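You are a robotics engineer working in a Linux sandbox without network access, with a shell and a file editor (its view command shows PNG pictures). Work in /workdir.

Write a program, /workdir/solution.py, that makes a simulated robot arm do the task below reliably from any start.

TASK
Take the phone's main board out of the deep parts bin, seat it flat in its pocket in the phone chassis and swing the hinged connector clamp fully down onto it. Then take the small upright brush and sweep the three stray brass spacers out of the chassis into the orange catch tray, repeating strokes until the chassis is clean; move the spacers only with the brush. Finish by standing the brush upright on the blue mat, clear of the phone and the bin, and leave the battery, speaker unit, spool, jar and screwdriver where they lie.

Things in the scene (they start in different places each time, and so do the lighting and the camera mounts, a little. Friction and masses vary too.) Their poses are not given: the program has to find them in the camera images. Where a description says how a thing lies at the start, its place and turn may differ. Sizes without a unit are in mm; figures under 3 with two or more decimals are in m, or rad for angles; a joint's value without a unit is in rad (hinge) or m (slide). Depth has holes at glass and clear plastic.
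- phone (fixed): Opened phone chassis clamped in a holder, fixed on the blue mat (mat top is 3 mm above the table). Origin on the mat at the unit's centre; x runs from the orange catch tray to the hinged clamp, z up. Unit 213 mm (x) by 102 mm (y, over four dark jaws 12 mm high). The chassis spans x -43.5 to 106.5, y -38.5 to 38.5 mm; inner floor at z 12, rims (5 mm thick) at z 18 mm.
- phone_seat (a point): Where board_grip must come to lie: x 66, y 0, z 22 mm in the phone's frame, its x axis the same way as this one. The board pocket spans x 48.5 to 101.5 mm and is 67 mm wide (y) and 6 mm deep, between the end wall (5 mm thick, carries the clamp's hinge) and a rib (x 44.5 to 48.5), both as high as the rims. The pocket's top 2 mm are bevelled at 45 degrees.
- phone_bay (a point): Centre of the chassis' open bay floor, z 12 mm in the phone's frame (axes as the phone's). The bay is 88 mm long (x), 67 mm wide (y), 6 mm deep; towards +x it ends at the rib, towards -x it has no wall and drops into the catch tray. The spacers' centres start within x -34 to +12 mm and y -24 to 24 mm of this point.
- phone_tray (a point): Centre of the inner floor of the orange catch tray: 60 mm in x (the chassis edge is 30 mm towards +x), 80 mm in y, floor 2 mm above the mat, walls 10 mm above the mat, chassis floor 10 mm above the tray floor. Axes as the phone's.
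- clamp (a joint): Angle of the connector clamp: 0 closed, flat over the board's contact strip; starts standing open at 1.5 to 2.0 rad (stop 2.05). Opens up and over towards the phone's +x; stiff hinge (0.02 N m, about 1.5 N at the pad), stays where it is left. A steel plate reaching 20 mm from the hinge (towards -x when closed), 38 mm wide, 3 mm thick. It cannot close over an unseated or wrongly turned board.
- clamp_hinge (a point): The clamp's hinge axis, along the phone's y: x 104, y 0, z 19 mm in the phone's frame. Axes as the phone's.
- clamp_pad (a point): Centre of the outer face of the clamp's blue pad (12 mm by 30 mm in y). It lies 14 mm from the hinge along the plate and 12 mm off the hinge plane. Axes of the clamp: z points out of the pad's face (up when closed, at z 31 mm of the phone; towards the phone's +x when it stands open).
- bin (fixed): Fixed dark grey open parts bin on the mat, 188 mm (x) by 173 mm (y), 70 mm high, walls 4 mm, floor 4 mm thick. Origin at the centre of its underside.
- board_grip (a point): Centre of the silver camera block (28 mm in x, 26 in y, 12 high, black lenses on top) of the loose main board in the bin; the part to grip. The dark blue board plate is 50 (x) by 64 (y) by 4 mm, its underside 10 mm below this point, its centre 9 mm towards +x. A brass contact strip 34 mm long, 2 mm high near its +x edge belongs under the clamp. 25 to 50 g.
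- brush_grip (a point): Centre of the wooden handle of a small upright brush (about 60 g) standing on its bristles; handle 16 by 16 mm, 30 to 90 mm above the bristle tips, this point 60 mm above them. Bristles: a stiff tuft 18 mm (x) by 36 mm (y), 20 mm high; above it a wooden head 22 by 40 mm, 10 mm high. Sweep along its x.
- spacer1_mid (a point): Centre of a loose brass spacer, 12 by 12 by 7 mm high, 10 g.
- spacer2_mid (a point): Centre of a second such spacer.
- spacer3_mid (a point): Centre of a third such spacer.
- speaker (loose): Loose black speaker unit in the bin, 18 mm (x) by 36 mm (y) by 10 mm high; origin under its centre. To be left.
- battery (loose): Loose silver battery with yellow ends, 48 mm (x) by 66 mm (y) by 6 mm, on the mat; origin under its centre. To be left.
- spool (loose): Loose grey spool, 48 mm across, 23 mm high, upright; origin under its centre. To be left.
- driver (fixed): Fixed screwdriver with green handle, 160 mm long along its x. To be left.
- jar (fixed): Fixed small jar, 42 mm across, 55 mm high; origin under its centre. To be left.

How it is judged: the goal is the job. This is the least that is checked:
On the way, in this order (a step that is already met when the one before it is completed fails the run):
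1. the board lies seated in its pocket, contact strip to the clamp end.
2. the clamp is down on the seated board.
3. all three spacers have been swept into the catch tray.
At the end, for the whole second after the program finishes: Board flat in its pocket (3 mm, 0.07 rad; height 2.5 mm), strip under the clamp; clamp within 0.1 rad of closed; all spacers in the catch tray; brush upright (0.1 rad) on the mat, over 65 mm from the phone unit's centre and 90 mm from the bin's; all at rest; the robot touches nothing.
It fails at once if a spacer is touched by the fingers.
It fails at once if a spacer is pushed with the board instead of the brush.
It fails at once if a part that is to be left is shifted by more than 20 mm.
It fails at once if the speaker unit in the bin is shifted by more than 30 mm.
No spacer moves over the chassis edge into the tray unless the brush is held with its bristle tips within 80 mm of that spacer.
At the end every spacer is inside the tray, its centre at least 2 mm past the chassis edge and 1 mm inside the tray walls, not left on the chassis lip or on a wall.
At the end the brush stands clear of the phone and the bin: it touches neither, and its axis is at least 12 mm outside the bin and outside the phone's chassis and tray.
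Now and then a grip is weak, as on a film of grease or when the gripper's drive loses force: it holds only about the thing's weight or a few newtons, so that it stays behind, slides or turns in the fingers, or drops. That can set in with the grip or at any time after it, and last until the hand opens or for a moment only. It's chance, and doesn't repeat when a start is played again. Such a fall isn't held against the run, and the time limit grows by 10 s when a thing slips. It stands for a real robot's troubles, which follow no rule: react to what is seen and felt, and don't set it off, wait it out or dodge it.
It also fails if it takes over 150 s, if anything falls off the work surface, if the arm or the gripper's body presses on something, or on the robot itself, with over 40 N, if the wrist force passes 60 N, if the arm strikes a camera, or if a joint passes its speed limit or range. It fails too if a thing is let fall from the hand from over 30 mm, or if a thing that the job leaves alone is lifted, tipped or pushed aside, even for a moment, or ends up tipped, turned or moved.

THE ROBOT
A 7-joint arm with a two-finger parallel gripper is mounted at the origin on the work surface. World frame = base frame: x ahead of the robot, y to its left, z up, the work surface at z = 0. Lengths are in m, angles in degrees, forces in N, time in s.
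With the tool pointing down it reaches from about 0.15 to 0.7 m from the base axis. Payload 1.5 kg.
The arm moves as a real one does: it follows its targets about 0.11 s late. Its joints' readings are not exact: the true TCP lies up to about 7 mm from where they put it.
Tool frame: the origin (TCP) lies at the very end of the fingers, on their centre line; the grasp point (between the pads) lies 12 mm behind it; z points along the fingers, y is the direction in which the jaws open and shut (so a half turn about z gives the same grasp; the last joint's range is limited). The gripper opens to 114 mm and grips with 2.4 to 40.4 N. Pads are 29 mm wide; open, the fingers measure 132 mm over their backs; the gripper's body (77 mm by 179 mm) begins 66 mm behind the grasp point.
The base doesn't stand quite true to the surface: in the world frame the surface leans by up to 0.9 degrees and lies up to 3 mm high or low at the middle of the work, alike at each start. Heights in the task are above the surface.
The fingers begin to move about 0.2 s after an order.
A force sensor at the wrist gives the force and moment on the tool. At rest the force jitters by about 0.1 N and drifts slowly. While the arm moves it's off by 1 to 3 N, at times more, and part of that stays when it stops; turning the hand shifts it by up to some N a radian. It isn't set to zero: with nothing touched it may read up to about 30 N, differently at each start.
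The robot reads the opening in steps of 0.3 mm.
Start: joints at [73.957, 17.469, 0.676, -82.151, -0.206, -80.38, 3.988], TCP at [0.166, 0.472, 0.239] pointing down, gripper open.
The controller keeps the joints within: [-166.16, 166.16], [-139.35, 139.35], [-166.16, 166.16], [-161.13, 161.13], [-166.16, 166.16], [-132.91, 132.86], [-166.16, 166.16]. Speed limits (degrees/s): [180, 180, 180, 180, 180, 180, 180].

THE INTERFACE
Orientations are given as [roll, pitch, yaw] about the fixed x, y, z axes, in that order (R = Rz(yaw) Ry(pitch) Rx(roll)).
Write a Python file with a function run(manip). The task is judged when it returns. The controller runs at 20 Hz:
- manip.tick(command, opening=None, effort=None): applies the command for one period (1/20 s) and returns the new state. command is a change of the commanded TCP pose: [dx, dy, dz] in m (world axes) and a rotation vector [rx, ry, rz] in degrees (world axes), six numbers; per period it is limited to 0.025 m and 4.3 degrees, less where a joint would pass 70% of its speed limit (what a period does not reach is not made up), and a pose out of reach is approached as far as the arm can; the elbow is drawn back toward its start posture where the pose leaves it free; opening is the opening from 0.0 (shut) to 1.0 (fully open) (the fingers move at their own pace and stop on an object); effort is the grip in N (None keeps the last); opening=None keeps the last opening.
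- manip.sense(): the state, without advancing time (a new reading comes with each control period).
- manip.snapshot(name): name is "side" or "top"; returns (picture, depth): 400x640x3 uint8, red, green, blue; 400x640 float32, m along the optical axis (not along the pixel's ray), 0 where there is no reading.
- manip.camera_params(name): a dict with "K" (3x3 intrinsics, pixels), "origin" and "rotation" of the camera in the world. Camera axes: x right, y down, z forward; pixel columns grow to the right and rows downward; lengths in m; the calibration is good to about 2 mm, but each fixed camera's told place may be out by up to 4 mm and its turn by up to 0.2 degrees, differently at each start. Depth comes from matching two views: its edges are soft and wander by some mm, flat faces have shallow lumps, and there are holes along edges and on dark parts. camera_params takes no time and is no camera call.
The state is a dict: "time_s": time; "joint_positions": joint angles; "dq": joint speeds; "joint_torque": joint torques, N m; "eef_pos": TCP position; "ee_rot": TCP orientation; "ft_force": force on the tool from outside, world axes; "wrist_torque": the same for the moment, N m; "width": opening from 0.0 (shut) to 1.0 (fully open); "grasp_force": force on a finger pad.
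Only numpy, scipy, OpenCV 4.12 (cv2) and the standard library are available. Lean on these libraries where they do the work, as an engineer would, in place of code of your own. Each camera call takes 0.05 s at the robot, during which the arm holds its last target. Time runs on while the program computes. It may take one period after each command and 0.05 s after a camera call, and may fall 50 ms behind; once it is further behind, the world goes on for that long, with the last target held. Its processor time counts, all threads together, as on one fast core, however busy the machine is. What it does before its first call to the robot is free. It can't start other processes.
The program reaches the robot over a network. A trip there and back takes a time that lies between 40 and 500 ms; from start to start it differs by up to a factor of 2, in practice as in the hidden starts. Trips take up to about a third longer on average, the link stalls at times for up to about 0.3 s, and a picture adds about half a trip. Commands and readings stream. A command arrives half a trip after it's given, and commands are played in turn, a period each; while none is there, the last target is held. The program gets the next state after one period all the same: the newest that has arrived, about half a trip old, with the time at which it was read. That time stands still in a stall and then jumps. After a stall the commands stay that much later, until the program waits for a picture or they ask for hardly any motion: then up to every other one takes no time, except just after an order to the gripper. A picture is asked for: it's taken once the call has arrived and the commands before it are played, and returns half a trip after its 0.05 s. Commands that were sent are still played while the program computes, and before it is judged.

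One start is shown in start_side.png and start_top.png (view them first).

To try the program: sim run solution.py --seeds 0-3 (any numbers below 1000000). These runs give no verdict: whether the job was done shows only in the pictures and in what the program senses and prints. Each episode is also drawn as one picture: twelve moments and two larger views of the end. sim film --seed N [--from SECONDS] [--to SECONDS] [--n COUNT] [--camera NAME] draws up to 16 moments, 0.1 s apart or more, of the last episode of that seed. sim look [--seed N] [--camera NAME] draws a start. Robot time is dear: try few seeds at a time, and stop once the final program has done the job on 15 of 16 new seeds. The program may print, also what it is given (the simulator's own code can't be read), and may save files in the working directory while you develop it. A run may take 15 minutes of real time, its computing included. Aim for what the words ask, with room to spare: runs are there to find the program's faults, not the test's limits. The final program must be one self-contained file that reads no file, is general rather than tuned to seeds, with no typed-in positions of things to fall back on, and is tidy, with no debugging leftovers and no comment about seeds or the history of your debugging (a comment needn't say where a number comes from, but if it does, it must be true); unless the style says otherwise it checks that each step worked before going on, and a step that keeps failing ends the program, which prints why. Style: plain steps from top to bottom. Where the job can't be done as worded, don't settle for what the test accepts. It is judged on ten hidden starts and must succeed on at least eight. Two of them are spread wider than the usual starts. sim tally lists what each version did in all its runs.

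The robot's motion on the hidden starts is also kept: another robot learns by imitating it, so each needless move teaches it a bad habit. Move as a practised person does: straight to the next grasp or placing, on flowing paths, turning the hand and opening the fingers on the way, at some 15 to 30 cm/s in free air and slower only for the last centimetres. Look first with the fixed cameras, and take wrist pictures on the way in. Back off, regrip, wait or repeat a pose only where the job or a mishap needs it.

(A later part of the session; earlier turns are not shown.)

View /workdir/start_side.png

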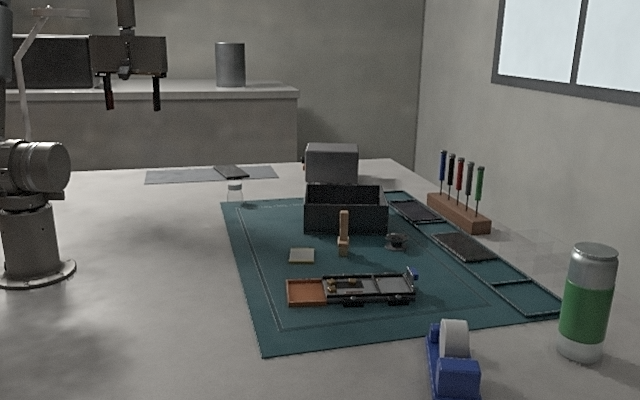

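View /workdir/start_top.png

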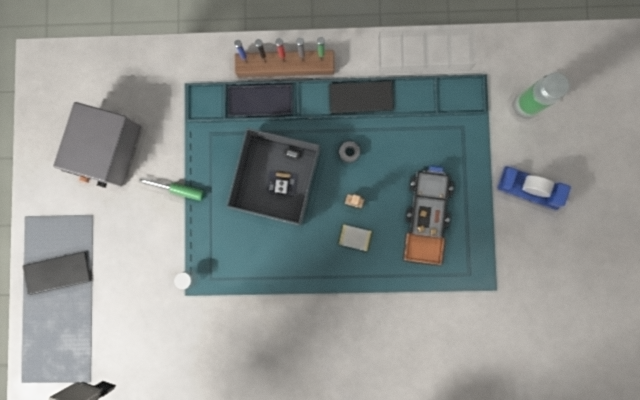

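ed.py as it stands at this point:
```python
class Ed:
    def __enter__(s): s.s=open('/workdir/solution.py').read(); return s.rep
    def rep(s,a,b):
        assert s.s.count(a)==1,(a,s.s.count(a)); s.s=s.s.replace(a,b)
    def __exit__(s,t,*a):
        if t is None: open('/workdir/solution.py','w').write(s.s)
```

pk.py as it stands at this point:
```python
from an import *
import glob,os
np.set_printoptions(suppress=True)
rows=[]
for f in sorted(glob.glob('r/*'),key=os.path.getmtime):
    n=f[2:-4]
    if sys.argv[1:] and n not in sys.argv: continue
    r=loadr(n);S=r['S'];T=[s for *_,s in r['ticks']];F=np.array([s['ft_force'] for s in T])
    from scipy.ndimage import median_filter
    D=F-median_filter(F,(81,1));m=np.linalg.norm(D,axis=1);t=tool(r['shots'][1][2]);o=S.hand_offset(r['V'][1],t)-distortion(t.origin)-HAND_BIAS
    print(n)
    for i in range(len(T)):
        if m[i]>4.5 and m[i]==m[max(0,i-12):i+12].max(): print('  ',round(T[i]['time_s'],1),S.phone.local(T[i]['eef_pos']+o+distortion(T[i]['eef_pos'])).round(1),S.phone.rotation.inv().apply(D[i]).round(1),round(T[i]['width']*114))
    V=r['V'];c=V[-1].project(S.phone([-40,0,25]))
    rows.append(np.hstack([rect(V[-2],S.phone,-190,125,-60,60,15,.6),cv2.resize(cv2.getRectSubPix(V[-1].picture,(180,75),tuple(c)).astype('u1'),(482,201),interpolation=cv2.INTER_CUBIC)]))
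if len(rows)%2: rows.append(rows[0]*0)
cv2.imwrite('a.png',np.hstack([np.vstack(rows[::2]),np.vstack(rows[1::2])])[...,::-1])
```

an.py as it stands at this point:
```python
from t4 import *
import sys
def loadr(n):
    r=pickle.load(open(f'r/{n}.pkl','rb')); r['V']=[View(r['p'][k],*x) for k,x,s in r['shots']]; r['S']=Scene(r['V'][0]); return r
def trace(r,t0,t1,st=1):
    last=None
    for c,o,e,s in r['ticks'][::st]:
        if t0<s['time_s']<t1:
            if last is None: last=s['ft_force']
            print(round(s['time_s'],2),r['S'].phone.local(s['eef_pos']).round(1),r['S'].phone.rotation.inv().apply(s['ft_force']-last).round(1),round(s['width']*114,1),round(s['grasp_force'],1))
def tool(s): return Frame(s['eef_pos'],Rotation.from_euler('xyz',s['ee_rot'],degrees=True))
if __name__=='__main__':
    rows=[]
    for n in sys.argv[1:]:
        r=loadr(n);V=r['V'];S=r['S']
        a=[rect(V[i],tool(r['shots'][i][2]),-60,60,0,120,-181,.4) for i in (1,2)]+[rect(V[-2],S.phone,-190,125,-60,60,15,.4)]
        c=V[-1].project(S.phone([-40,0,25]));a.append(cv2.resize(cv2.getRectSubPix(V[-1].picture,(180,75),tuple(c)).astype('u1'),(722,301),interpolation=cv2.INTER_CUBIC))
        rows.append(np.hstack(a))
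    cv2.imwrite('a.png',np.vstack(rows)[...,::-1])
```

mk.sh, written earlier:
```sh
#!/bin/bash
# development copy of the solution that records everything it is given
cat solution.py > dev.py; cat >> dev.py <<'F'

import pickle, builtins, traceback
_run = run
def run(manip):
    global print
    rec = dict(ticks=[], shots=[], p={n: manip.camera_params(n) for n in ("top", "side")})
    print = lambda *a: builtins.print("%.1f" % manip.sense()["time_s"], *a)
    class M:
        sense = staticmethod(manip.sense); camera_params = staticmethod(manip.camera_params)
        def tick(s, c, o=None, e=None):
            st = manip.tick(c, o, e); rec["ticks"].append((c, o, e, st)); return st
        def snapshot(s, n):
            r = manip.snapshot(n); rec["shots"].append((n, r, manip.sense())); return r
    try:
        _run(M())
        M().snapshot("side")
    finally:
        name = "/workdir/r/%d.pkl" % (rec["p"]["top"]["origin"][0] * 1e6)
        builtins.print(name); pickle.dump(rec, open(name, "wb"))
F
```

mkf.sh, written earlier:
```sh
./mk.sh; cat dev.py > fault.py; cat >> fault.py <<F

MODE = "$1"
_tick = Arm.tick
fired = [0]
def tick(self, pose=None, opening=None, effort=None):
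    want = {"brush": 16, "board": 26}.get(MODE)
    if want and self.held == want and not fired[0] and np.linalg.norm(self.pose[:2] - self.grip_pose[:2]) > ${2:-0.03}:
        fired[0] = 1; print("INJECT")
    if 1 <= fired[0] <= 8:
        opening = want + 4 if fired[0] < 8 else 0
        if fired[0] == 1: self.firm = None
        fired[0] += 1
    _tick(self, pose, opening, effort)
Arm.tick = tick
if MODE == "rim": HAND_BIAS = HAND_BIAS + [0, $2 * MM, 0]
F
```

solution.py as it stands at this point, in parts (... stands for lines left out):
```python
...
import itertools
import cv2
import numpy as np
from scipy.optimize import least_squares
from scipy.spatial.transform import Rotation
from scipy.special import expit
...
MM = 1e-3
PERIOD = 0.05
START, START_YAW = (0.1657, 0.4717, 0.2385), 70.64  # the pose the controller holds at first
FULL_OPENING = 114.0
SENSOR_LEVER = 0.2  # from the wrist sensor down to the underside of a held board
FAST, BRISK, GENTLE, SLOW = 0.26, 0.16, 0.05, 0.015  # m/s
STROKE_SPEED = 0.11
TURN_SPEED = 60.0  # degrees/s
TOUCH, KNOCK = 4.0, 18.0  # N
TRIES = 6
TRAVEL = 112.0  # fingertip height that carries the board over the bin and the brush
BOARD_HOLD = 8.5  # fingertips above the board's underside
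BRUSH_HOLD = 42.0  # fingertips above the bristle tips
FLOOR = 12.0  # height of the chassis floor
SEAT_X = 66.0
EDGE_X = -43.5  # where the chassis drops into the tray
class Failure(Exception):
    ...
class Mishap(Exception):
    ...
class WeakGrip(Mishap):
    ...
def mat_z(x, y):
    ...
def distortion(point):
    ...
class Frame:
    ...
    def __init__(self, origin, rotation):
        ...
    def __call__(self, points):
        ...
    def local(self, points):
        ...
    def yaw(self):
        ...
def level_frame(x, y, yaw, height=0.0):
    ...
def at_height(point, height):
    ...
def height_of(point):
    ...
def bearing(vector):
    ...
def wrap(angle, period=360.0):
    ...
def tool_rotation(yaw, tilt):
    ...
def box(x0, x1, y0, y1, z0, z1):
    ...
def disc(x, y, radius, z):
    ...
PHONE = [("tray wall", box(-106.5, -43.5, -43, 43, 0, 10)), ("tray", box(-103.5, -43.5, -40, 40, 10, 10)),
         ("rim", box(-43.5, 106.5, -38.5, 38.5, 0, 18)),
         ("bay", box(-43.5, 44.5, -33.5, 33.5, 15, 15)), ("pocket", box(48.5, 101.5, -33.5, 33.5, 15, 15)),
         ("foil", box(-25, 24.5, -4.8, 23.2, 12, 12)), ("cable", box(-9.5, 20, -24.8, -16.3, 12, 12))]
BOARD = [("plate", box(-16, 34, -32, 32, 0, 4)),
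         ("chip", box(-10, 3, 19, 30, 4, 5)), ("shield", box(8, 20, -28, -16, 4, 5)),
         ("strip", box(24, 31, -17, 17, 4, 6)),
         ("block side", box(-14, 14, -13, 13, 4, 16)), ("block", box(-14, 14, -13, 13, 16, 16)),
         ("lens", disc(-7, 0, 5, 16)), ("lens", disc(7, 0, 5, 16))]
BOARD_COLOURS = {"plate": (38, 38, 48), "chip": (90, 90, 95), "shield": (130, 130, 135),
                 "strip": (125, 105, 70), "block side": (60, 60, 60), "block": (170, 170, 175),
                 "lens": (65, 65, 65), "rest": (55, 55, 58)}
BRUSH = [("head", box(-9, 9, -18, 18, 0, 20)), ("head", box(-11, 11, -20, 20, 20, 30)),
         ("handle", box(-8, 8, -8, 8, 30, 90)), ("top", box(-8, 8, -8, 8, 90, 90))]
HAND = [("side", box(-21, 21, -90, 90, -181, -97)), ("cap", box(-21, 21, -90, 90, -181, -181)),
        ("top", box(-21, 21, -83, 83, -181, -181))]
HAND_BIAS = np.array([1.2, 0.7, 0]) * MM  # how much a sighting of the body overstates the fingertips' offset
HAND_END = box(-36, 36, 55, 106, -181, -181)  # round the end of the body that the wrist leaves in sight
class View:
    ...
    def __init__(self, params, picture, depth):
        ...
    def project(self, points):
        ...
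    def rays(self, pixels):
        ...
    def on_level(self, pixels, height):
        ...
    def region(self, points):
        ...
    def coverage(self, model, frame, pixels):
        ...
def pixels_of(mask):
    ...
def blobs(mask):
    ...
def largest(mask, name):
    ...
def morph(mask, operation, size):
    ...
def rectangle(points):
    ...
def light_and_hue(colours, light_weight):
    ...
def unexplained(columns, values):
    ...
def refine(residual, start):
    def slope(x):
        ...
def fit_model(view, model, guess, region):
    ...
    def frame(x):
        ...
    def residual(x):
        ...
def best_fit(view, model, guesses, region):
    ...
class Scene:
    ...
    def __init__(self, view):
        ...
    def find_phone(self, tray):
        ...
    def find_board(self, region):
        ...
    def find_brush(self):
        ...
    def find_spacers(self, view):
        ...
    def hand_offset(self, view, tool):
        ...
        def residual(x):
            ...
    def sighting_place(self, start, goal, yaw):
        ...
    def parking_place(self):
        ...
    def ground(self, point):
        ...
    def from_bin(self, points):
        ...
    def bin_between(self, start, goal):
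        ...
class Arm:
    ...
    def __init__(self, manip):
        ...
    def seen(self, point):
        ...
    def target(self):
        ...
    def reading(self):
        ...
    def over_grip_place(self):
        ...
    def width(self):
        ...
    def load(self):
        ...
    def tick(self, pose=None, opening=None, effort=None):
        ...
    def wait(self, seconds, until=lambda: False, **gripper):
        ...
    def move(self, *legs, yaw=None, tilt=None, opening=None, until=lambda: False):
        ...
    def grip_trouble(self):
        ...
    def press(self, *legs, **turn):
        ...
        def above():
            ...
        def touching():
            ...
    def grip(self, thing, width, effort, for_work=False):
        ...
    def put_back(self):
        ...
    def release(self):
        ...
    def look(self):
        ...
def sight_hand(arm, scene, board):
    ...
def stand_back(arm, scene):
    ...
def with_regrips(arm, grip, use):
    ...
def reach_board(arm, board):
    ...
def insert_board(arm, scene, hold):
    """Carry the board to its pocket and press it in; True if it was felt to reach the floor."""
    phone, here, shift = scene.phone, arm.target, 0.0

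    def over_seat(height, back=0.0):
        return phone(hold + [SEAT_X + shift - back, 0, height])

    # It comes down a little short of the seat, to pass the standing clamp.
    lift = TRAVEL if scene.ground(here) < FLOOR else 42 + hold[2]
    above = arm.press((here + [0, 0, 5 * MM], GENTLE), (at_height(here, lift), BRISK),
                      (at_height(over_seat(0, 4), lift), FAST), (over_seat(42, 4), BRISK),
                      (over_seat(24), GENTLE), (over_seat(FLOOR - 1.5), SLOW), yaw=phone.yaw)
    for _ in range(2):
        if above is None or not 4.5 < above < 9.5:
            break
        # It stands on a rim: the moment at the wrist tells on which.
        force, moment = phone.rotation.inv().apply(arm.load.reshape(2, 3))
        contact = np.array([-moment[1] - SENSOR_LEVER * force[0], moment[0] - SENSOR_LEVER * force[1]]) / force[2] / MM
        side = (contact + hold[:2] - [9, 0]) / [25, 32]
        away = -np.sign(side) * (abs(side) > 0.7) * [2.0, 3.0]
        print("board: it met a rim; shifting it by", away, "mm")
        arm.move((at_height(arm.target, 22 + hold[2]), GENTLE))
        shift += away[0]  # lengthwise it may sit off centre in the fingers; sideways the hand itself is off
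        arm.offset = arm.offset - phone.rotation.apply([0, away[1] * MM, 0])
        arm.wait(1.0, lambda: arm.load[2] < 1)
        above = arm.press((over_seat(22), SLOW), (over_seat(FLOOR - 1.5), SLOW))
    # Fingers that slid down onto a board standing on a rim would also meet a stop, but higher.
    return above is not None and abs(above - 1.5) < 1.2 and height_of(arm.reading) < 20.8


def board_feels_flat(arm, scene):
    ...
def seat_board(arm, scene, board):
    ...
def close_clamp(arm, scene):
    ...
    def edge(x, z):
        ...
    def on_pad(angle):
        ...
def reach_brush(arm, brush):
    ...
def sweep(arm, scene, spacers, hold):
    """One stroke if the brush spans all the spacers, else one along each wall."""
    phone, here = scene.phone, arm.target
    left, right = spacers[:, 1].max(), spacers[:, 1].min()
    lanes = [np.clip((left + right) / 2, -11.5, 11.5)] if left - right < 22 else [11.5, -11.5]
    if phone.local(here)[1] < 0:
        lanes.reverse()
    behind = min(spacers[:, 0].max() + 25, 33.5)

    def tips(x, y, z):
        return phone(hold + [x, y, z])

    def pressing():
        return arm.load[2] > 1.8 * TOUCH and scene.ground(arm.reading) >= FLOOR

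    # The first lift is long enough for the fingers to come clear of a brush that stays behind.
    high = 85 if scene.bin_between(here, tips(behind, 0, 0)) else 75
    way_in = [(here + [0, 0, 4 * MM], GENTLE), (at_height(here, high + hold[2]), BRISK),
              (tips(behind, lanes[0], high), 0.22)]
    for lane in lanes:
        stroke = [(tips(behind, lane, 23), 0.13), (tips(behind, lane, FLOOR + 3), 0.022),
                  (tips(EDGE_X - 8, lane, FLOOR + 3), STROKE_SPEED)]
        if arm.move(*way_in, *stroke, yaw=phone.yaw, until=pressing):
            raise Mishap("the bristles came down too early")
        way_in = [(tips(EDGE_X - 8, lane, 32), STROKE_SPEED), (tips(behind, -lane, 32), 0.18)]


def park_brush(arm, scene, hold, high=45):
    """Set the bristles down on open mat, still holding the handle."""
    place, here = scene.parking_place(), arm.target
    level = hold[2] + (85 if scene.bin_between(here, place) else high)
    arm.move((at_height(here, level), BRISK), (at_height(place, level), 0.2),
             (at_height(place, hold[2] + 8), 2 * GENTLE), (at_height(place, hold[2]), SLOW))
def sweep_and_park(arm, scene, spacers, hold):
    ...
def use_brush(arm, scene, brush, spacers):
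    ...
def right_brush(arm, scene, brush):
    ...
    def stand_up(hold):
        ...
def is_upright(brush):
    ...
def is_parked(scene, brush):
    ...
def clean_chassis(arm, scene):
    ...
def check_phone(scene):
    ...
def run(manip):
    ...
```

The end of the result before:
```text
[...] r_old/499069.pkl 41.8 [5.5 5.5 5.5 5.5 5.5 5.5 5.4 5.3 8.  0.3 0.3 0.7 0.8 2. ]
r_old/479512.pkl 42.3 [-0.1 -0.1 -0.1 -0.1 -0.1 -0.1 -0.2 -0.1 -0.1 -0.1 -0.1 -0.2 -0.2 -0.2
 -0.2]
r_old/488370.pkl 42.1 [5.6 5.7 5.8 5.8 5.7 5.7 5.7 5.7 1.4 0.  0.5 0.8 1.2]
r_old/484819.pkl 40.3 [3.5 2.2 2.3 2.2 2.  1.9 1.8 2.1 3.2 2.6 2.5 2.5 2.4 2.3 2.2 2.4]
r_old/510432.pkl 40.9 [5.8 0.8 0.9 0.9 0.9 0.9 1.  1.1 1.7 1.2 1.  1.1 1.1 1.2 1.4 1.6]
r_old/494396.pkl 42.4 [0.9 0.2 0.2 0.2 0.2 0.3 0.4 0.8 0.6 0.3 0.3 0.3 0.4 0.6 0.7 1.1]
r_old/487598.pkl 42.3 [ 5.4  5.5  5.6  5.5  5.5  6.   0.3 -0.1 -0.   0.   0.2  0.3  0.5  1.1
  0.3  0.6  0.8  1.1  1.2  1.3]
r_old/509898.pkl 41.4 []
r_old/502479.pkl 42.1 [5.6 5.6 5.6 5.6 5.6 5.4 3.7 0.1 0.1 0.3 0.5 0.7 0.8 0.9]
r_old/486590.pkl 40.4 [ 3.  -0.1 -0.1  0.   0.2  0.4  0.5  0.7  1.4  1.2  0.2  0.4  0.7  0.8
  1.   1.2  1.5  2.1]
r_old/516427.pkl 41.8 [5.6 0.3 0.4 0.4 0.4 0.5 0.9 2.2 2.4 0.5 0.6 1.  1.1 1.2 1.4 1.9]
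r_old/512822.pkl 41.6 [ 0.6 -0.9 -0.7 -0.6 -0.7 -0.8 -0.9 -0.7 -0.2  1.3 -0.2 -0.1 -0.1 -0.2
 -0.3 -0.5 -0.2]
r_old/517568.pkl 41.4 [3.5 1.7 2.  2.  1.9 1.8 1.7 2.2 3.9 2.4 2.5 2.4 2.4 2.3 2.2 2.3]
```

```bash
cd /workdir; python3 - <<'E'
from ed import *
with Ed() as rep:
    rep("not 4.5 < above < 9.5","not 3 < above < 12")
    rep('''    # The first lift is long enough for the fingers to come clear of a brush that stays behind.
    high = 85 if scene.bin_between(here, tips(behind, 0, 0)) else 75
    way_in = [(here + [0, 0, 4 * MM], GENTLE), (at_height(here, high + hold[2]), BRISK),
              (tips(behind, lanes[0], high), 0.22)]
    for lane in lanes:
        # The arm sags as a stroke sets off, so the stroke starts a little higher than it ends.
        stroke = [(tips(behind, lane, 25), 0.13), (tips(behind, lane, FLOOR + 5), 0.022),
                  (tips(EDGE_X - 8, lane, FLOOR + 3), STROKE_SPEED)]
        if arm.move(*way_in, *stroke, yaw=phone.yaw, until=pressing):
            raise Mishap("the bristles came down too early")
        way_in = [(tips(EDGE_X - 8, lane, 32), STROKE_SPEED), (tips(behind, -lane, 32), 0.18)]
''','''    # The first lift is long enough for the fingers to come clear of a brush that stays behind.
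    high = 85 if scene.bin_between(here, tips(behind, 0, 0)) else 75
    lift = [(here + [0, 0, 4 * MM], GENTLE), (at_height(here, high + hold[2]), BRISK)]
    for lane in lanes:
        # The tuft dips in well clear of the rim, then moves out to its lane. The arm sags about 2 mm in a stroke.
        entry = np.clip(lane, -7.5, 7.5)
        if arm.move(*lift, (tips(behind, entry, high), 0.2), (tips(behind, entry, 24), 0.13),
                    (tips(behind, entry, FLOOR + 3.8), 0.022), (tips(behind - 14, lane, FLOOR + 4.7), 0.07),
                    (tips(EDGE_X - 8, lane, FLOOR + 3.5), STROKE_SPEED), yaw=phone.yaw, until=pressing):
            raise Mishap("the bristles came down on something")
        high = 32
        lift = [(tips(EDGE_X - 8, lane, high), STROKE_SPEED)]
''')
E
rm -f r/*;./mkf.sh rim -6;  sim run fault.py --seeds 16 | grep -v 'printed\|drawn'; ./mk.sh; sim run dev.py --seeds 18-25 | grep -v 'printed\|drawn'; python3 pk.py
```

View /workdir/a.png

```text
seed 16: ran (105.64 s, 2.51 s of it while the program computed)
  peaks (forces smoothed over 0.04 s; joint_speed as a share of its limit): {'wrist_N': 17.31, 'joint_speed': 0.27}
    4.9 hand: seen [-2.3  5. ] mm from its reading
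    12.8 board: it met a rim; shifting it by [2. 0.] mm
    15.6 board: it met a rim; shifting it by [2. 3.] mm
    20.9 board: it does not lie flat in its pocket
    30.6 board: it met a rim; shifting it by [ 0. -0.] mm
    33.0 board: it met a rim; shifting it by [ 0. -0.] mm
    38.2 board: it does not lie flat in its pocket
    48.0 board: it met a rim; shifting it by [ 0. -0.] mm
    50.6 board: it met a rim; shifting it by [ 2. -0.] mm
    56.0 board: it does not lie flat in its pocket
    65.6 board: it met a rim; shifting it by [ 0. -3.] mm
    68.2 board: it met a rim; shifting it by [ 0. -0.] mm
    73.4 board: it does not lie flat in its pocket
    83.0 board: it met a rim; shifting it by [ 0. -3.] mm
    85.7 board: it met a rim; shifting it by [ 0. -0.] mm
    90.8 board: it does not lie flat in its pocket
    99.3 board: it slipped out of the fingers
    103.4 stopped: the board could not be seated
    /workdir/r/490857.pkl
1 run
seed 18: ran (34.41 s, 0.46 s of it while the program computed)
  peaks (forces smoothed over 0.04 s; joint_speed as a share of its limit): {'wrist_N': 7.89, 'joint_speed': 0.28}
    4.8 hand: seen [0.3 3.6] mm from its reading
    14.2 board: seated
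    17.5 clamp: its pad is 0.1 mm from closed, pressed with 3.5 N
    29.4 brush: 0 spacers are left in the chassis
    32.3 board: seen -0.3 mm, 0.6 mm and -0.0 degrees from its seat
    32.3 done: board seated, clamp down, chassis clean, brush parked
    /workdir/r/498602.pkl
seed 19: ran (41.35 s, 0.46 s of it while the program computed)
  peaks (forces smoothed over 0.04 s; joint_speed as a share of its limit): {'wrist_N': 8.0, 'joint_speed': 0.29}
    5.2 hand: seen [2.5 5.8] mm from its reading
    14.5 board: seated
    18.1 clamp: its pad is 0.1 mm from closed, pressed with 3.5 N
    22.4 hand: the grip went weak; gripping anew
    35.4 brush: 0 spacers are left in the chassis
    39.0 board: seen -0.2 mm, -0.3 mm and 0.5 degrees from its seat
    39.0 done: board seated, clamp down, chassis clean, brush parked
    /workdir/r/511045.pkl
seed 20: ran (37.66 s, 0.46 s of it while the program computed)
  peaks (forces smoothed over 0.04 s; joint_speed as a share of its limit): {'wrist_N': 13.65, 'joint_speed': 0.3}
    4.6 hand: seen [-0.8  0.8] mm from its reading
    12.8 board: it met a rim; shifting it by [0. 3.] mm
    16.6 board: seated
    20.0 clamp: its pad is 0.1 mm from closed, pressed with 3.2 N
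    32.0 brush: 0 spacers are left in the chassis
    35.3 board: seen 0.0 mm, 1.7 mm and 0.6 degrees from its seat
    35.3 done: board seated, clamp down, chassis clean, brush parked
    /workdir/r/510821.pkl
seed 21: ran (34.94 s, 0.42 s of it while the program computed)
  peaks (forces smoothed over 0.04 s; joint_speed as a share of its limit): {'wrist_N': 14.0, 'joint_speed': 0.27}
    5.0 hand: seen [2.  6.7] mm from its reading
    13.2 board: seated
    16.7 clamp: its pad is 0.2 mm from closed, pressed with 3.2 N
    29.0 brush: 0 spacers are left in the chassis
    32.5 board: seen -0.1 mm, -0.4 mm and 0.1 degrees from its seat
    32.5 done: board seated, clamp down, chassis clean, brush parked
    /workdir/r/510291.pkl
seed 22: ran (35.81 s, 0.42 s of it while the program computed)
  peaks (forces smoothed over 0.04 s; joint_speed as a share of its limit): {'wrist_N': 7.48, 'joint_speed': 0.28}
    4.7 hand: seen [-1.8  0.7] mm from its reading
    14.2 board: seated
    17.7 clamp: its pad is 0.1 mm from closed, pressed with 3.3 N
    30.1 brush: 0 spacers are left in the chassis
    33.5 board: seen 0.9 mm, -0.2 mm and 0.9 degrees from its seat
    33.5 done: board seated, clamp down, chassis clean, brush parked
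    /workdir/r/484157.pkl
seed 23: ran (33.46 s, 0.45 s of it while the program computed)
  peaks (forces smoothed over 0.04 s; joint_speed as a share of its limit): {'wrist_N': 10.28, 'joint_speed': 0.41}
    4.2 hand: seen [-0.1  0.5] mm from its reading
    13.0 board: seated
    16.5 clamp: its pad is 0.2 mm from closed, pressed with 4.2 N
    28.7 brush: 0 spacers are left in the chassis
    31.5 board: seen -1.0 mm, -0.8 mm and -0.5 degrees from its seat
    31.5 done: board seated, clamp down, chassis clean, brush parked
    /workdir/r/501590.pkl
seed 24: ran (33.52 s, 0.49 s of it while the program computed)
  peaks (forces smoothed over 0.04 s; joint_speed as a share of its limit): {'wrist_N': 7.5, 'joint_speed': 0.26}
    4.6 hand: seen [-3.7  7.2] mm from its reading
    13.8 board: seated
    17.1 clamp: its pad is 0.1 mm from closed, pressed with 3.8 N
    28.7 brush: 0 spacers are left in the chassis
    31.5 board: seen -0.8 mm, 0.1 mm and -0.2 degrees from its seat
    31.5 done: board seated, clamp down, chassis clean, brush parked
    /workdir/r/501382.pkl
seed 25: ran (35.18 s, 0.47 s of it while the program computed)
  peaks (forces smoothed over 0.04 s; joint_speed as a share of its limit): {'wrist_N': 9.4, 'joint_speed': 0.23}
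    4.4 hand: seen [-2.5  3.2] mm from its reading
    9.0 hand: the grip went weak under way; going on
    11.8 board: it met a rim; shifting it by [-0.  0.] mm
    15.2 board: seated
    18.5 clamp: its pad is 0.2 mm from closed, pressed with 3.8 N
    30.3 brush: 0 spacers are left in the chassis
    33.2 board: seen 1.4 mm, -0.5 mm and 0.2 degrees from its seat
    33.2 done: board seated, clamp down, chassis clean, brush parked
    /workdir/r/486674.pkl
8 run
490857
   13.3 [67.3 -6.  23.6] [-1.8  0.1 15.7] 26
   14.6 [64.5 -3.9 28.4] [-0.1  0.2 -5.7] 26
   15.9 [70.9 -5.7 23.8] [-1.3  1.1 13.3] 26
   18.6 [71.3 -2.1 23.6] [-2.8 -0.  14.2] 26
   21.3 [70.5 -2.9 21.3] [-2.3  0.7 14.6] 38
   30.9 [66.9 -3.2 23.2] [-1.6 -0.6 10.8] 26
   33.4 [67.4 -2.5 23.2] [-0.5 -0.3  8.7] 26
   35.9 [67.3 -2.  23.2] [-0.8 -0.5  9.3] 26
   38.7 [70.4 -2.6 21.2] [-4.   0.3 16.9] 38
   40.3 [-92.9 -75.2 129.5] [ 5.3  2.8 -1.9] 38
   46.6 [66.7 -7.6 26.5] [ 4.3  0.7 -1.6] 26
   48.4 [67.  -3.1 23.2] [-1.2 -0.6 10.7] 26
   51.0 [67.1 -1.6 23.2] [-0.5 -0.4  8.8] 26
   53.6 [69.4 -2.1 23.2] [-1.3  0.1  9.6] 26
   56.4 [71.5 -2.  21.3] [-2.   0.9 13.5] 38
   64.2 [66.6 -8.4 25. ] [ 3.5  0.5 -2.8] 26
   66.0 [67.1 -3.2 23.1] [-1.3 -0.7 10.3] 26
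   68.5 [67.1 -5.1 23.3] [-0.3  0.2  9.1] 26
   70.9 [67.1 -4.3 23.2] [-0.2 -0.   8.5] 26
   73.8 [70.3 -5.6 21.5] [-4.3 -0.1 16.4] 38
   81.5 [ 66.8 -13.2  25.4] [ 3.8  1.2 -2.7] 26
   83.4 [67.1 -6.2 23.1] [-1.4 -0.6 10.7] 26
   86.1 [67.3 -9.6 23.3] [-0.8 -0.3  9.6] 26
   88.5 [67.1 -7.5 23.2] [-0.4 -0.3  8.4] 26
   91.2 [70.6 -9.5 21.7] [-4.8 -1.1 16.7] 38
   92.5 [  3.9 -38.5 126.4] [-4.2 -2.4  1. ] 38
   98.3 [ 69.6 -12.8  28.8] [-1.8  3.8 11.3] 24
510291
   12.9 [65.8  0.3 19.6] [-1.9  0.4 14.1] 26
   16.9 [102.7   0.3  31.2] [-0.4 -0.1  5.6] 1
498602
   14.1 [66.2  1.5 19. ] [-0.5  1.3  8. ] 26
   17.9 [102.7   0.2  31.1] [0.3 0.2 5.5] 1
510821
   2.7 [-172.5  139.8  171.2] [-3.6  4.9  0.2] 42
   13.3 [68.  -0.6 23.3] [-1.1  1.  13.9] 26
   16.0 [66.1  3.3 19.2] [-0.3  0.1  6. ] 26
   20.4 [102.8   3.2  31.1] [-0.2  0.2  5.6] 1
511045
   3.0 [-241.9   20.9  173.5] [-6.5  4.8  0.5] 42
   14.0 [65.7  0.9 18.6] [-1.2  1.   5.6] 26
   18.7 [102.8   0.3  31.1] [0.4 0.3 5.3] 1
   25.3 [ -70.2 -168.1   43.7] [-0.5 -0.   8.2] 16
484157
   1.9 [-352.6  268.8  222.2] [-4.2  1.7  0.1] 77
   14.0 [66. -0. 19.] [-0.6 -0.   7.7] 26
   18.4 [102.6  -0.1  31.1] [-0.  -0.1  5.5] 1
501382
   13.6 [66.6 -0.3 19.5] [-0.5 -0.2  7.7] 26
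   17.5 [102.8   0.9  31.1] [0.2 0.2 4.9] 1
501590
   12.8 [67.1  1.4 19. ] [-0.2  2.3  9.2] 26
   16.6 [103.    0.2  31.2] [0.1 0.6 5.1] 1
486674
   12.3 [65.4 -0.1 20.4] [-1.7  0.9  9.1] 26
   14.9 [66.1 -0.1 20.4] [-1.   0.5  8.5] 26
   18.9 [102.9   0.4  31.2] [0.1 1.4 5.4] 1
```

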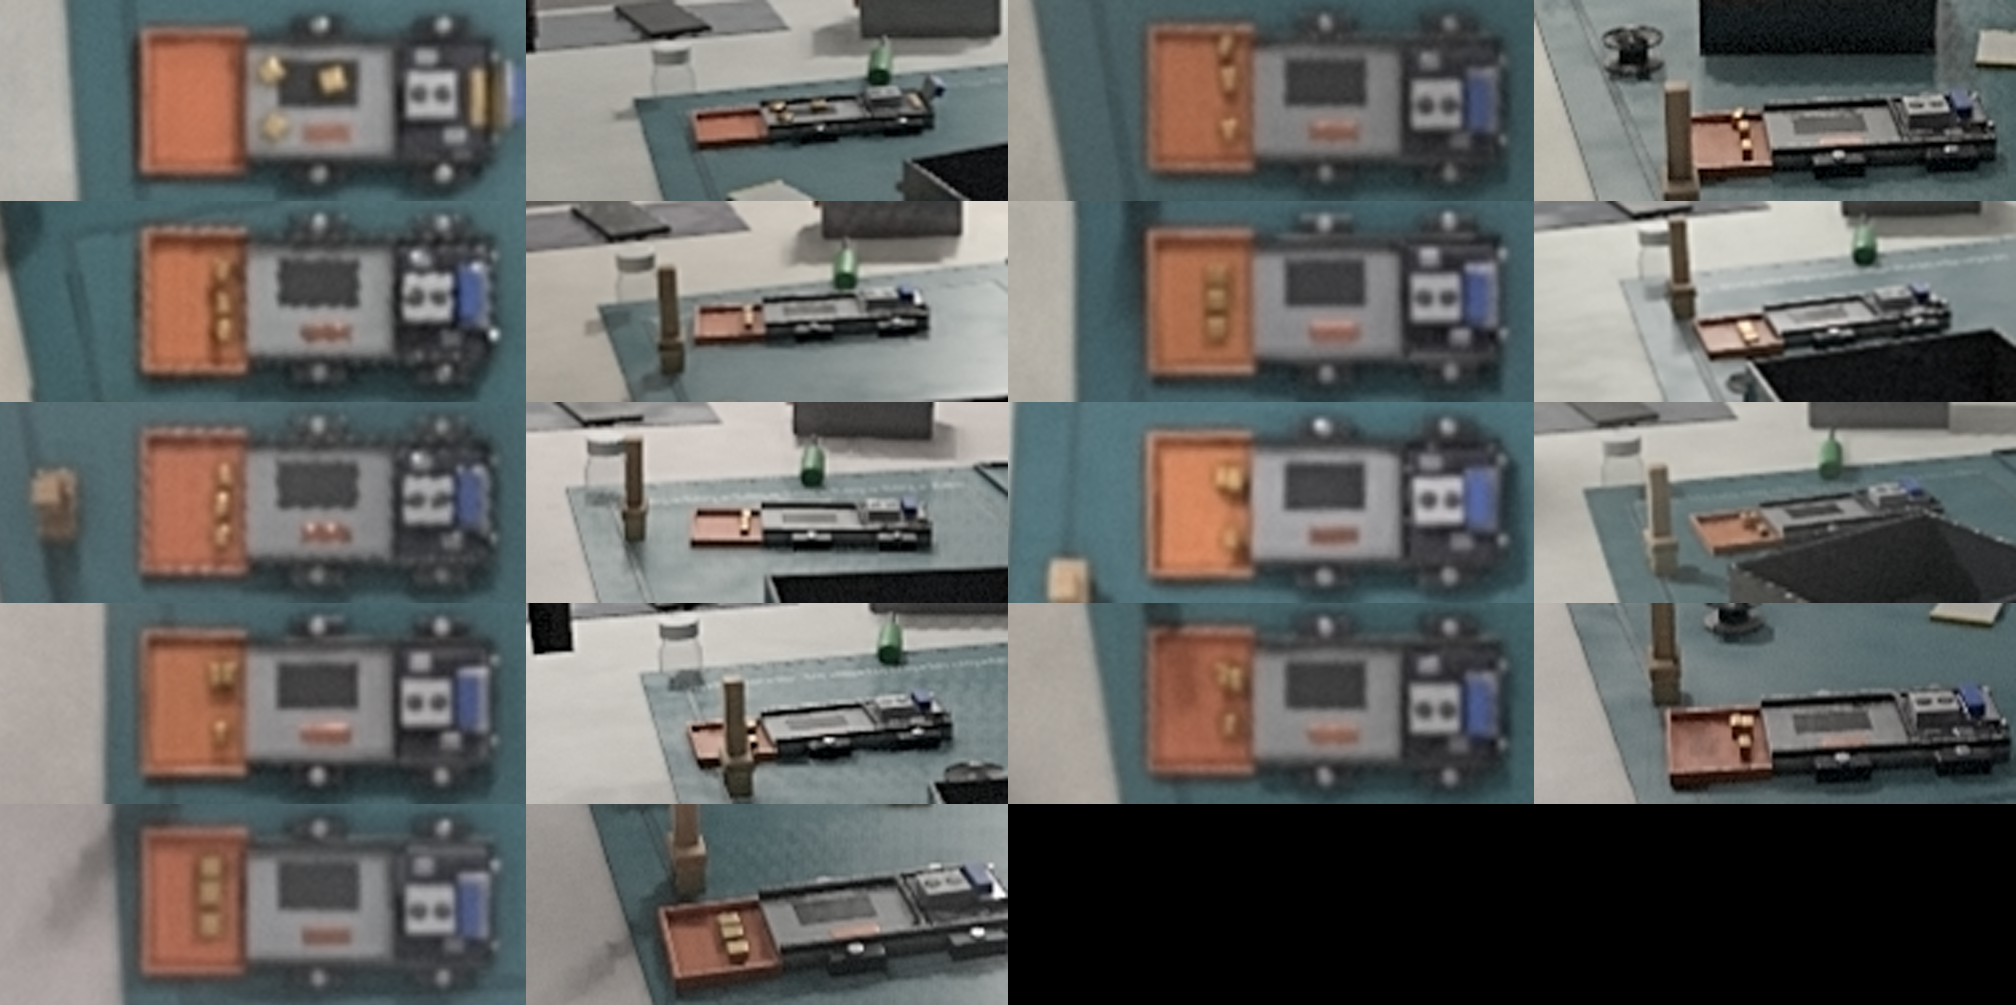

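```bash
cd /workdir; cat > mo.py <<'E'
from an import *
np.set_printoptions(suppress=True)
def mo(n,t0,t1,st=2):
  r=loadr(n);S=r['S'];t=tool(r['shots'][1][2]);o=S.hand_offset(r['V'][1],t)-distortion(t.origin)-HAND_BIAS
  T=[s for *_,s in r['ticks'] if t0<s['time_s']<t1];R=S.phone.rotation.inv()
  F=R.apply([s['ft_force'] for s in T]);M=R.apply([s['wrist_torque'] for s in T]);F-=F[:5].mean(0);M-=M[:5].mean(0)
  for s,f,m in list(zip(T,F,M))[::st]: print(round(s['time_s'],2),S.phone.local(s['eef_pos']+o+distortion(s['eef_pos'])).round(1),f.round(1),(m*1e3).round(),(np.array([-m[1]-.2*f[0],m[0]-.2*f[1]])/max(f[2],1)*1e3).round(),round(s['width']*114,1))
  print()
if __name__=='__main__':
  mo(490857,12.0,13.6);mo(490857,15,16.2);mo(490857,17.6,18.8);mo(510821,11.7,13.6);mo(510821,15,16.2);mo(486674,11.0,12.4); mo(510291,11.8,13.1)
E
python3 mo.py
```

```text
12.02 [64.8 -6.  38.3] [-0.1  0.2  0.3] [-18.  13.  -7.] [ 10. -67.] 25.8
12.1 [65.7 -5.9 34.6] [ 0.4  0.2 -0.1] [  7. -18.  -2.] [-67. -26.] 25.8
12.22 [66.  -5.9 30.7] [ 0.1 -0.3 -0. ] [ 4. 17.  7.] [-32.  63.] 25.8
12.3 [66.  -5.9 28.8] [ 0.1 -0.2 -0.2] [-6. -4. -9.] [-24.  30.] 25.8
12.39 [66.  -5.9 27.2] [-0.  -0.6  0.2] [7. 7. 0.] [ -3. 125.] 25.8
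12.49 [66.  -5.8 25.7] [ 0.3 -0.5  0.2] [  9. -12.   2.] [-49. 101.] 25.8
12.59 [66.  -5.8 24.3] [ 0.  -0.   2.6] [ 1. 66.  0.] [-29.   1.] 25.8
12.71 [66.  -5.8 24.2] [0.3 0.6 6.2] [-32.  71.  -7.] [-21. -23.] 25.8
12.8 [66.  -5.8 24.1] [-0.5  0.3  9.7] [-134.  247.  -30.] [-16. -20.] 25.8
12.9 [66.3 -5.9 24. ] [-1.4  0.4 12.6] [-278.  396.  -31.] [ -9. -29.] 25.8
13.01 [66.9 -6.  24. ] [-1.7  0.3 15.1] [-344.  471.  -43.] [ -9. -27.] 25.8
13.09 [67.3 -6.  23.6] [-1.7  0.1 15. ] [-353.  458.  -28.] [ -7. -25.] 25.8
13.17 [67.3 -6.  23.6] [-1.6 -0.  15.5] [-367.  470.  -40.] [ -9. -23.] 25.8
13.3 [67.3 -6.  23.6] [-1.6  0.  15.6] [-380.  474.  -46.] [-10. -25.] 25.8
13.37 [67.2 -6.  23.6] [-1.7  0.3 15.5] [-354.  457.  -34.] [ -8. -26.] 25.8
13.51 [67.2 -6.  23.8] [0.6 0.3 9.2] [-132.   -8.    1.] [-13. -22.] 25.8
13.59 [67.1 -6.  23.8] [1.4 0.4 8.2] [ -89. -101.   11.] [-21. -22.] 25.8

15.05 [67.9 -4.8 30.3] [ 0.1 -0.  -0.1] [ 5. -2.  8.] [-23.  14.] 25.8
15.16 [68.6 -5.2 28.8] [-0.1 -0.2  0.1] [-13.  17.  -4.] [ 1. 23.] 25.8
15.24 [69.  -5.2 27.1] [-0.1  0.   0.1] [  2. -10.   1.] [40. -5.] 25.8
15.34 [69.4 -5.1 25.1] [ 0.1  0.4 -0. ] [  4. -21.   7.] [  8. -71.] 25.8
15.41 [69.7 -5.1 24.1] [0.1 0.5 3.4] [ -3.  55. -11.] [-25. -31.] 25.8
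15.52 [69.9 -5.3 23.9] [0.4 1.1 7.6] [ 15.  78. -12.] [-20. -27.] 25.8
15.65 [69.9 -5.3 23.8] [-1.   1.5 11.7] [-87. 362. -36.] [-15. -33.] 25.8
15.74 [70.6 -5.6 23.8] [-0.6  1.2 12.5] [-147.  314.  -25.] [-15. -31.] 25.8
15.83 [70.8 -5.7 23.8] [-1.2  1.5 12.9] [-156.  376.  -44.] [-11. -35.] 25.8
15.95 [70.9 -5.7 23.8] [-1.   1.3 13.2] [-146.  368.  -19.] [-12. -31.] 25.8
16.03 [70.9 -5.7 23.8] [-1.2  1.5 13.2] [-145.  381.  -39.] [-11. -33.] 25.8
16.15 [70.9 -5.8 23.9] [0.3 1.6 9.3] [-3. 62. -5.] [-14. -34.] 25.8

17.61 [70.  -3.5 31.2] [-0.2 -0.  -0.1] [ 2. -2.  4.] [41.  8.] 25.8
17.71 [70.4 -3.  30.7] [ 0.2  0.2 -0. ] [ 0.  2. -7.] [-43. -34.] 25.8
17.81 [70.1 -3.  28.7] [-0.2 -0.3  0.2] [-12.  13.  13.] [23. 44.] 25.8
17.9 [70.7 -2.6 26.9] [-0.1 -0.2  0.1] [  6. -17. -12.] [39. 54.] 25.8
18.0 [71.1 -2.3 25.1] [-0.4 -0.4 -0.2] [ 7. -3.  5.] [78. 83.] 25.8
18.11 [71.3 -2.1 24. ] [-0.4  0.1  3.1] [-3. 33.  8.] [12. -7.] 25.8
18.2 [71.3 -2.1 23.8] [-0.2  0.6  7.6] [-27.  49.  28.] [ -2. -19.] 25.8
18.32 [71.3 -2.1 23.7] [-1.5 -0.1 11.4] [-195.  288.   14.] [  1. -16.] 25.8
18.41 [71.3 -2.1 23.7] [-2.1 -0.  13.3] [-240.  421.   14.] [ -1. -17.] 25.8
18.49 [71.3 -2.1 23.6] [-2.6  0.1 13.9] [-275.  498.   -5.] [  2. -21.] 25.8
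18.58 [71.3 -2.1 23.6] [-2.7 -0.  14.2] [-266.  506.    1.] [  2. -18.] 25.8
18.71 [71.3 -2.1 23.6] [-2.8 -0.  14.2] [-284.  497.    5.] [  4. -20.] 25.8

11.74 [63.1  1.7 60.1] [ 0.4 -0.5  0.3] [-8. -5. -0.] [-80.  92.] 25.8
11.87 [63.5  0.7 47.2] [ 0.2  0.8 -0.6] [12.  2. -2.] [ -40. -153.] 25.8
11.97 [64.3  0.2 40.2] [-0.  -1.   0.3] [-15.   2.   4.] [  4. 176.] 25.8
12.07 [65.  -0.  35.9] [ 0.2 -0.9  0.4] [ 8. -8. -2.] [-23. 181.] 25.8
12.17 [65.5 -0.1 32.2] [ 0.6 -0.5 -0.2] [ 1. -3.  1.] [-111.   98.] 25.8
12.22 [65.6 -0.1 30.5] [ 0.2 -0.7 -0.1] [ 14.  -1. -15.] [-33. 160.] 25.8
12.32 [65.6 -0.  28.6] [ 0.3 -1.   0.4] [ -7. -12.  11.] [-40. 185.] 25.8
12.47 [65.6  0.1 26.1] [ 0.1 -0.5 -0.1] [16.  5.  1.] [-33. 117.] 25.8
12.55 [65.5  0.1 24.9] [-0.  -0.8  0.1] [-0.  2. 11.] [  7. 160.] 25.8
12.6 [65.5  0.1 24.7] [ 0.  -0.5  2.7] [-20.  17. -12.] [-9. 27.] 25.8
12.76 [65.6  0.1 24.4] [-0.5 -0.1  8.7] [-131.  133.    5.] [ -3. -14.] 25.8
12.85 [66.1 -0.1 24.2] [-1.1  0.1 10.6] [-185.  224.  -20.] [  1. -20.] 25.8
12.92 [66.6 -0.1 23.9] [-0.6 -0.1 12.4] [-228.  215.  -24.] [ -8. -17.] 25.8
13.06 [67.9 -0.6 23.5] [-0.   0.3 11.2] [-200.  158.   -6.] [-14. -23.] 25.8
13.15 [67.9 -0.6 23.3] [-0.8  0.3 13.9] [-190.  218.   -2.] [ -4. -18.] 25.8
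13.27 [68.  -0.6 23.3] [-1.   0.3 14.2] [-185.  226.  -13.] [ -2. -17.] 25.8
13.35 [68.  -0.6 23.3] [-0.8  0.4 13.8] [-169.  187.  -15.] [ -2. -18.] 25.8
13.43 [67.9 -0.7 23.5] [ 0.3 -0.2  9.7] [-138.   -4.    6.] [ -6. -10.] 25.8
13.5 [67.2 -0.8 23.5] [ 0.7 -0.   8.4] [ -93. -168.   60.] [  3. -10.] 25.8

15.03 [66.   3.2 29.5] [ 0.3  0.  -0.3] [ 4. -7.  3.] [-50.  -5.] 25.8
15.12 [66.8  3.8 29.3] [-0.2 -0.1  0.1] [ 3. -2. -5.] [51. 18.] 25.8
15.22 [67.2  4.2 27.6] [ 0.  -0.1  0.2] [-1.  6.  2.] [-6. 22.] 25.8
15.33 [67.6  4.4 25.5] [0.3 0.3 0.3] [ 10. -20.   6.] [-47. -59.] 25.8
15.42 [67.   4.1 23.4] [0.7 0.5 0.2] [ -8. -16.  -9.] [-119. -105.] 25.8
15.53 [66.3  3.7 21.1] [ 0.2  0.5 -0.1] [  6.  -3. -10.] [-33. -94.] 25.8
15.61 [66.   3.4 19.5] [-0.   0.3 -0.1] [  4.   0. -24.] [  8. -65.] 25.8
15.68 [66.1  3.4 19.3] [0.1 0.3 3.3] [127.  36.  -1.] [-16.  20.] 25.8
15.8 [66.1  3.4 19.2] [-0.   0.4  5.1] [162.  52.  -9.] [-9. 18.] 25.8
15.89 [66.1  3.4 19.2] [0.  0.3 6.1] [193.  52.   1.] [-10.  21.] 25.8
15.97 [66.1  3.3 19.2] [-0.2  0.4  6.1] [200.  60.  -6.] [-3. 18.] 25.8
16.11 [66.1  3.3 19.2] [-0.   0.5  6. ] [178.  42.  -3.] [-6. 14.] 25.8

11.03 [65.7  0.2 32.7] [-0.4 -0.2 -0. ] [-7. -2. -8.] [75. 25.] 25.8
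11.13 [65.8  0.2 30.1] [-0.   0.3 -0.1] [17.  3.  8.] [  4. -40.] 25.8
11.22 [65.8  0.1 28.4] [0.5 0.1 0.4] [  0.  -1. -11.] [-105.  -15.] 25.8
11.32 [65.8  0.1 27. ] [-0.4  0.1  0.2] [-12.   3.  -8.] [ 70. -32.] 25.8
11.38 [65.8  0.1 26. ] [0.5 0.2 0.5] [ 2. 19.  5.] [-128.  -40.] 25.8
11.53 [65.7  0.1 23.6] [ 0.2 -0.1  0.5] [15. 28. -5.] [-69.  40.] 25.8
11.61 [65.6  0.1 22.8] [-0.2  0.5  2.6] [35. -4.  5.] [ 14. -24.] 25.8
11.72 [65.5 -0.  22.5] [-0.4  0.7  6. ] [ 28. -46.  17.] [ 21. -17.] 25.8
11.83 [65.6 -0.  21.8] [-1.3  0.7  7.6] [71. 31. 18.] [29. -8.] 25.8
11.93 [65.4 -0.  21. ] [-1.2  1.1  7.6] [155.  63.  12.] [ 24. -10.] 25.8
12.03 [65.4 -0.1 20.6] [-1.7  0.8  7.8] [169.  77.  -1.] [35.  1.] 25.8
12.13 [65.4 -0.1 20.4] [-1.7  0.7  8.2] [177.  62. -19.] [34.  3.] 25.8
12.22 [65.4 -0.1 20.4] [-1.6  1.   8.8] [192. 113. -20.] [24. -2.] 25.8
12.32 [65.4 -0.1 20.4] [-0.7  0.6  8.7] [133. -64.  -1.] [24.  1.] 25.8

11.85 [66.   0.4 23.1] [ 0.1 -0.1 -0. ] [-24.  -0.   9.] [-16.  -0.] 25.8
11.98 [65.8  0.3 20.9] [-0.1 -0.1 -0. ] [ 1. -6. -6.] [18. 24.] 25.8
12.04 [65.8  0.3 20. ] [0.  0.3 0.1] [11.  9. -1.] [-12. -58.] 25.8
12.23 [65.8  0.3 19.7] [0.  0.1 5.3] [-37.  27. -26.] [ -7. -10.] 25.8
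12.34 [65.8  0.3 19.7] [-0.5  0.   7.6] [-34.  92. -31.] [ 0. -5.] 25.8
12.42 [65.8  0.3 19.7] [-0.8  0.1  9. ] [ -7. 156. -42.] [-0. -3.] 25.8
12.52 [65.8  0.3 19.6] [-1.1  0.1 10.6] [ 16. 258. -58.] [-4. -1.] 25.8
12.62 [65.8  0.3 19.6] [-1.7  0.1 12.5] [ 32. 345. -51.] [-1.  0.] 25.8
12.67 [65.8  0.3 19.6] [-2.1  0.4 13.2] [ 55. 376. -62.] [ 3. -1.] 25.8
12.81 [65.8  0.3 19.6] [-2.   0.2 14. ] [ 70. 426. -29.] [-2.  2.] 25.8
12.93 [65.8  0.3 19.6] [-2.3  0.2 13.8] [ 56. 422. -47.] [2. 1.] 25.8
13.04 [65.8  0.3 19.6] [-1.5  0.1 10.5] [  3. 252. -44.] [ 5. -2.] 25.8
```

```bash
cd /workdir; cp r/* r_old/; cat > t10.py <<'E'
from an import *
import glob,solution
np.set_printoptions(suppress=True,linewidth=200)
def variant(S,V,k):
    ph=S.phone
    if k==0: return ph
    for _ in range(2):
        R=lambda *b:V.region(ph(box(*b)))
        if k==1: reg=R(-113,-46,-50,50,10,10)|R(-46,105,-28,28,15,15)
        if k==2: reg=R(-113,-46,-50,50,10,10)&~R(-100,-46,-39,39,10,10)|R(-46,105,-28,28,15,15)
        if k==3: reg=R(-113,-46,-50,50,10,10)|R(-46,105,-38,38,18,18)|R(22,53,-45,45,18,18)
        q,ph=fit_model(V,PHONE,ph,reg)
    return ph
out=[]
for f in sorted(glob.glob('r_old/*')):
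    r=pickle.load(open(f,'rb'));V=[View(r['p'][k],*x) for k,x,s in r['shots']];S=Scene(V[0]);E=V[-2]
    sh=[cv2.phaseCorrelate(V[0].green[20:110,150:500].copy(),v.green[20:110,150:500].copy(),cv2.createHanningWindow((350,90),5))[0] for v in (V[1],E)]
    pad=E.region(S.phone(box(87,93,-10,10,31,31)))
    if np.median(E.blue[pad]/E.red[pad])<1.25: continue
    seat=Frame(S.phone([66,0,12]),S.phone.rotation);q,b=fit_model(E,BOARD,seat,E.region(seat(box(-17,15,-31,31,4,16))))
    o=[variant(S,V[0],k).local(b.origin)[:2]-[66,0] for k in range(4)];out.append(o)
    print(f[6:12],round(S.phone.origin[1],2),np.round(sh,2).ravel(),np.round(o,1).T.tolist())
out=np.array(out);print(out.min(0).T.round(1),out.max(0).T.round(1),out.std(0).T.round(2),out.mean(0).T.round(2),sep='\n')
r=loadr(510821);S=r['S'];T=tool(r['shots'][1][2]);o=S.hand_offset(r['V'][1],T);a=rect(r['V'][1],Frame(T.origin+o,T.rotation),-60,60,0,120,-181,.4);cv2.rectangle(a,(98,75),(202,301),(0,255,0));x=rect(r['V'][0],S.phone,-115,125,-60,60,15,.4);cv2.rectangle(x,(409,66),(541,234),(0,255,0));print(T.origin,S.phone.origin)
cv2.imwrite('a.png',np.hstack([a,x])[...,::-1])
E
python3 t10.py
```

View /workdir/a.png

```text
479512 0.12 [-0.03 -0.   -0.02 -0.02] [[1.9, 1.9, 1.1, 1.9], [-0.7, -1.8, -1.9, -0.7]]
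480186 -0.19 [ 0.04 -0.04  0.07  0.03] [[-0.1, -0.2, -0.3, -0.1], [0.4, -2.0, -1.9, 0.6]]
484157 0.19 [-0.02  0.   -0.02 -0.  ] [[0.9, 1.0, 0.9, 0.9], [-0.2, -1.3, -1.3, -0.1]]
484819 -0.25 [-0.03 -0.01 -0.    0.  ] [[1.0, 0.8, 0.6, 1.0], [-0.6, -2.0, -2.1, -0.6]]
486590 -0.28 [-0.04  0.04 -0.01  0.08] [[1.3, 1.2, 1.1, 1.3], [2.6, 0.6, 0.5, 2.7]]
486674 -0.25 [-0.01  0.05  0.03 -0.01] [[1.4, 1.4, 1.0, 1.4], [-0.5, -1.9, -1.5, -0.4]]
487598 0.22 [-0.03 -0.05 -0.05  0.02] [[0.4, 0.2, -0.1, 0.4], [-0.4, -2.2, -1.8, -0.3]]
488370 0.18 [-0.02  0.02 -0.03  0.04] [[2.2, 2.0, 1.5, 2.2], [-0.6, -3.4, -2.3, -0.5]]
489208 -0.16 [-0.02  0.03 -0.01  0.03] [[-0.6, -0.7, -0.8, -0.5], [0.2, -2.2, -2.1, 0.3]]
494396 -0.12 [-0.05 -0.01 -0.02  0.04] [[1.4, 1.3, 1.2, 1.4], [0.1, -1.8, -1.6, 0.2]]
498602 0.24 [-0.04  0.09 -0.04 -0.02] [[-0.3, -0.4, -0.7, -0.3], [0.6, -2.4, -1.7, 0.7]]
499069 0.25 [-0.02 -0.03  0.02 -0.01] [[1.0, 0.7, 0.4, 1.0], [-0.5, -2.4, -1.6, -0.5]]
501382 0.14 [ 0.04  0.02  0.02 -0.  ] [[-0.8, -0.7, -1.0, -0.7], [0.1, -2.2, -2.0, 0.1]]
501590 -0.21 [ 0.   -0.03 -0.04 -0.07] [[-1.0, -1.0, -1.1, -0.9], [-0.8, -2.1, -1.9, -0.7]]
502479 0.16 [ 0.05 -0.   -0.02  0.02] [[-0.5, -0.6, -0.8, -0.5], [1.1, -1.7, -1.6, 1.2]]
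509898 0.13 [ 0.03 -0.03  0.05  0.03] [[0.4, 0.2, -0.3, 0.4], [-0.1, -1.5, -1.1, -0.0]]
510291 -0.13 [ 0.04  0.02 -0.01  0.04] [[-0.1, -0.2, -0.3, -0.1], [-0.4, -2.1, -2.0, -0.3]]
510432 -0.17 [-0.05 -0.03 -0.07 -0.03] [[-1.0, -1.1, -1.2, -0.9], [0.1, -2.3, -2.1, 0.2]]
510821 0.14 [ 0.04 -0.01  0.03 -0.03] [[0.0, -0.0, -0.2, 0.0], [1.7, -1.7, -1.5, 1.8]]
511045 0.19 [-0.   -0.08  0.05 -0.09] [[-0.2, -0.2, -0.4, -0.2], [-0.3, -2.5, -1.9, -0.1]]
512822 0.18 [0.02 0.03 0.04 0.02] [[-0.4, -0.5, -0.9, -0.3], [-0.5, -2.3, -1.5, -0.5]]
516427 -0.11 [ 0.04  0.02 -0.01 -0.04] [[-1.3, -1.3, -1.6, -1.2], [-0.9, -2.4, -2.3, -0.9]]
517568 -0.16 [-0.    0.01 -0.06 -0.02] [[0.2, 0.1, 0.0, 0.2], [0.0, -2.0, -2.1, 0.1]]
[[-1.3 -1.3 -1.6 -1.2]
 [-0.9 -3.4 -2.3 -0.9]]
[[2.2 2.  1.5 2.2]
 [2.6 0.6 0.5 2.7]]
[[0.94 0.93 0.87 0.93]
 [0.82 0.68 0.56 0.83]]
[[ 0.26  0.16 -0.08  0.29]
 [ 0.01 -1.99 -1.71  0.1 ]]
[0.48013931 0.13421846 0.12756963] [0.51220834 0.14319103 0.00559178]
```

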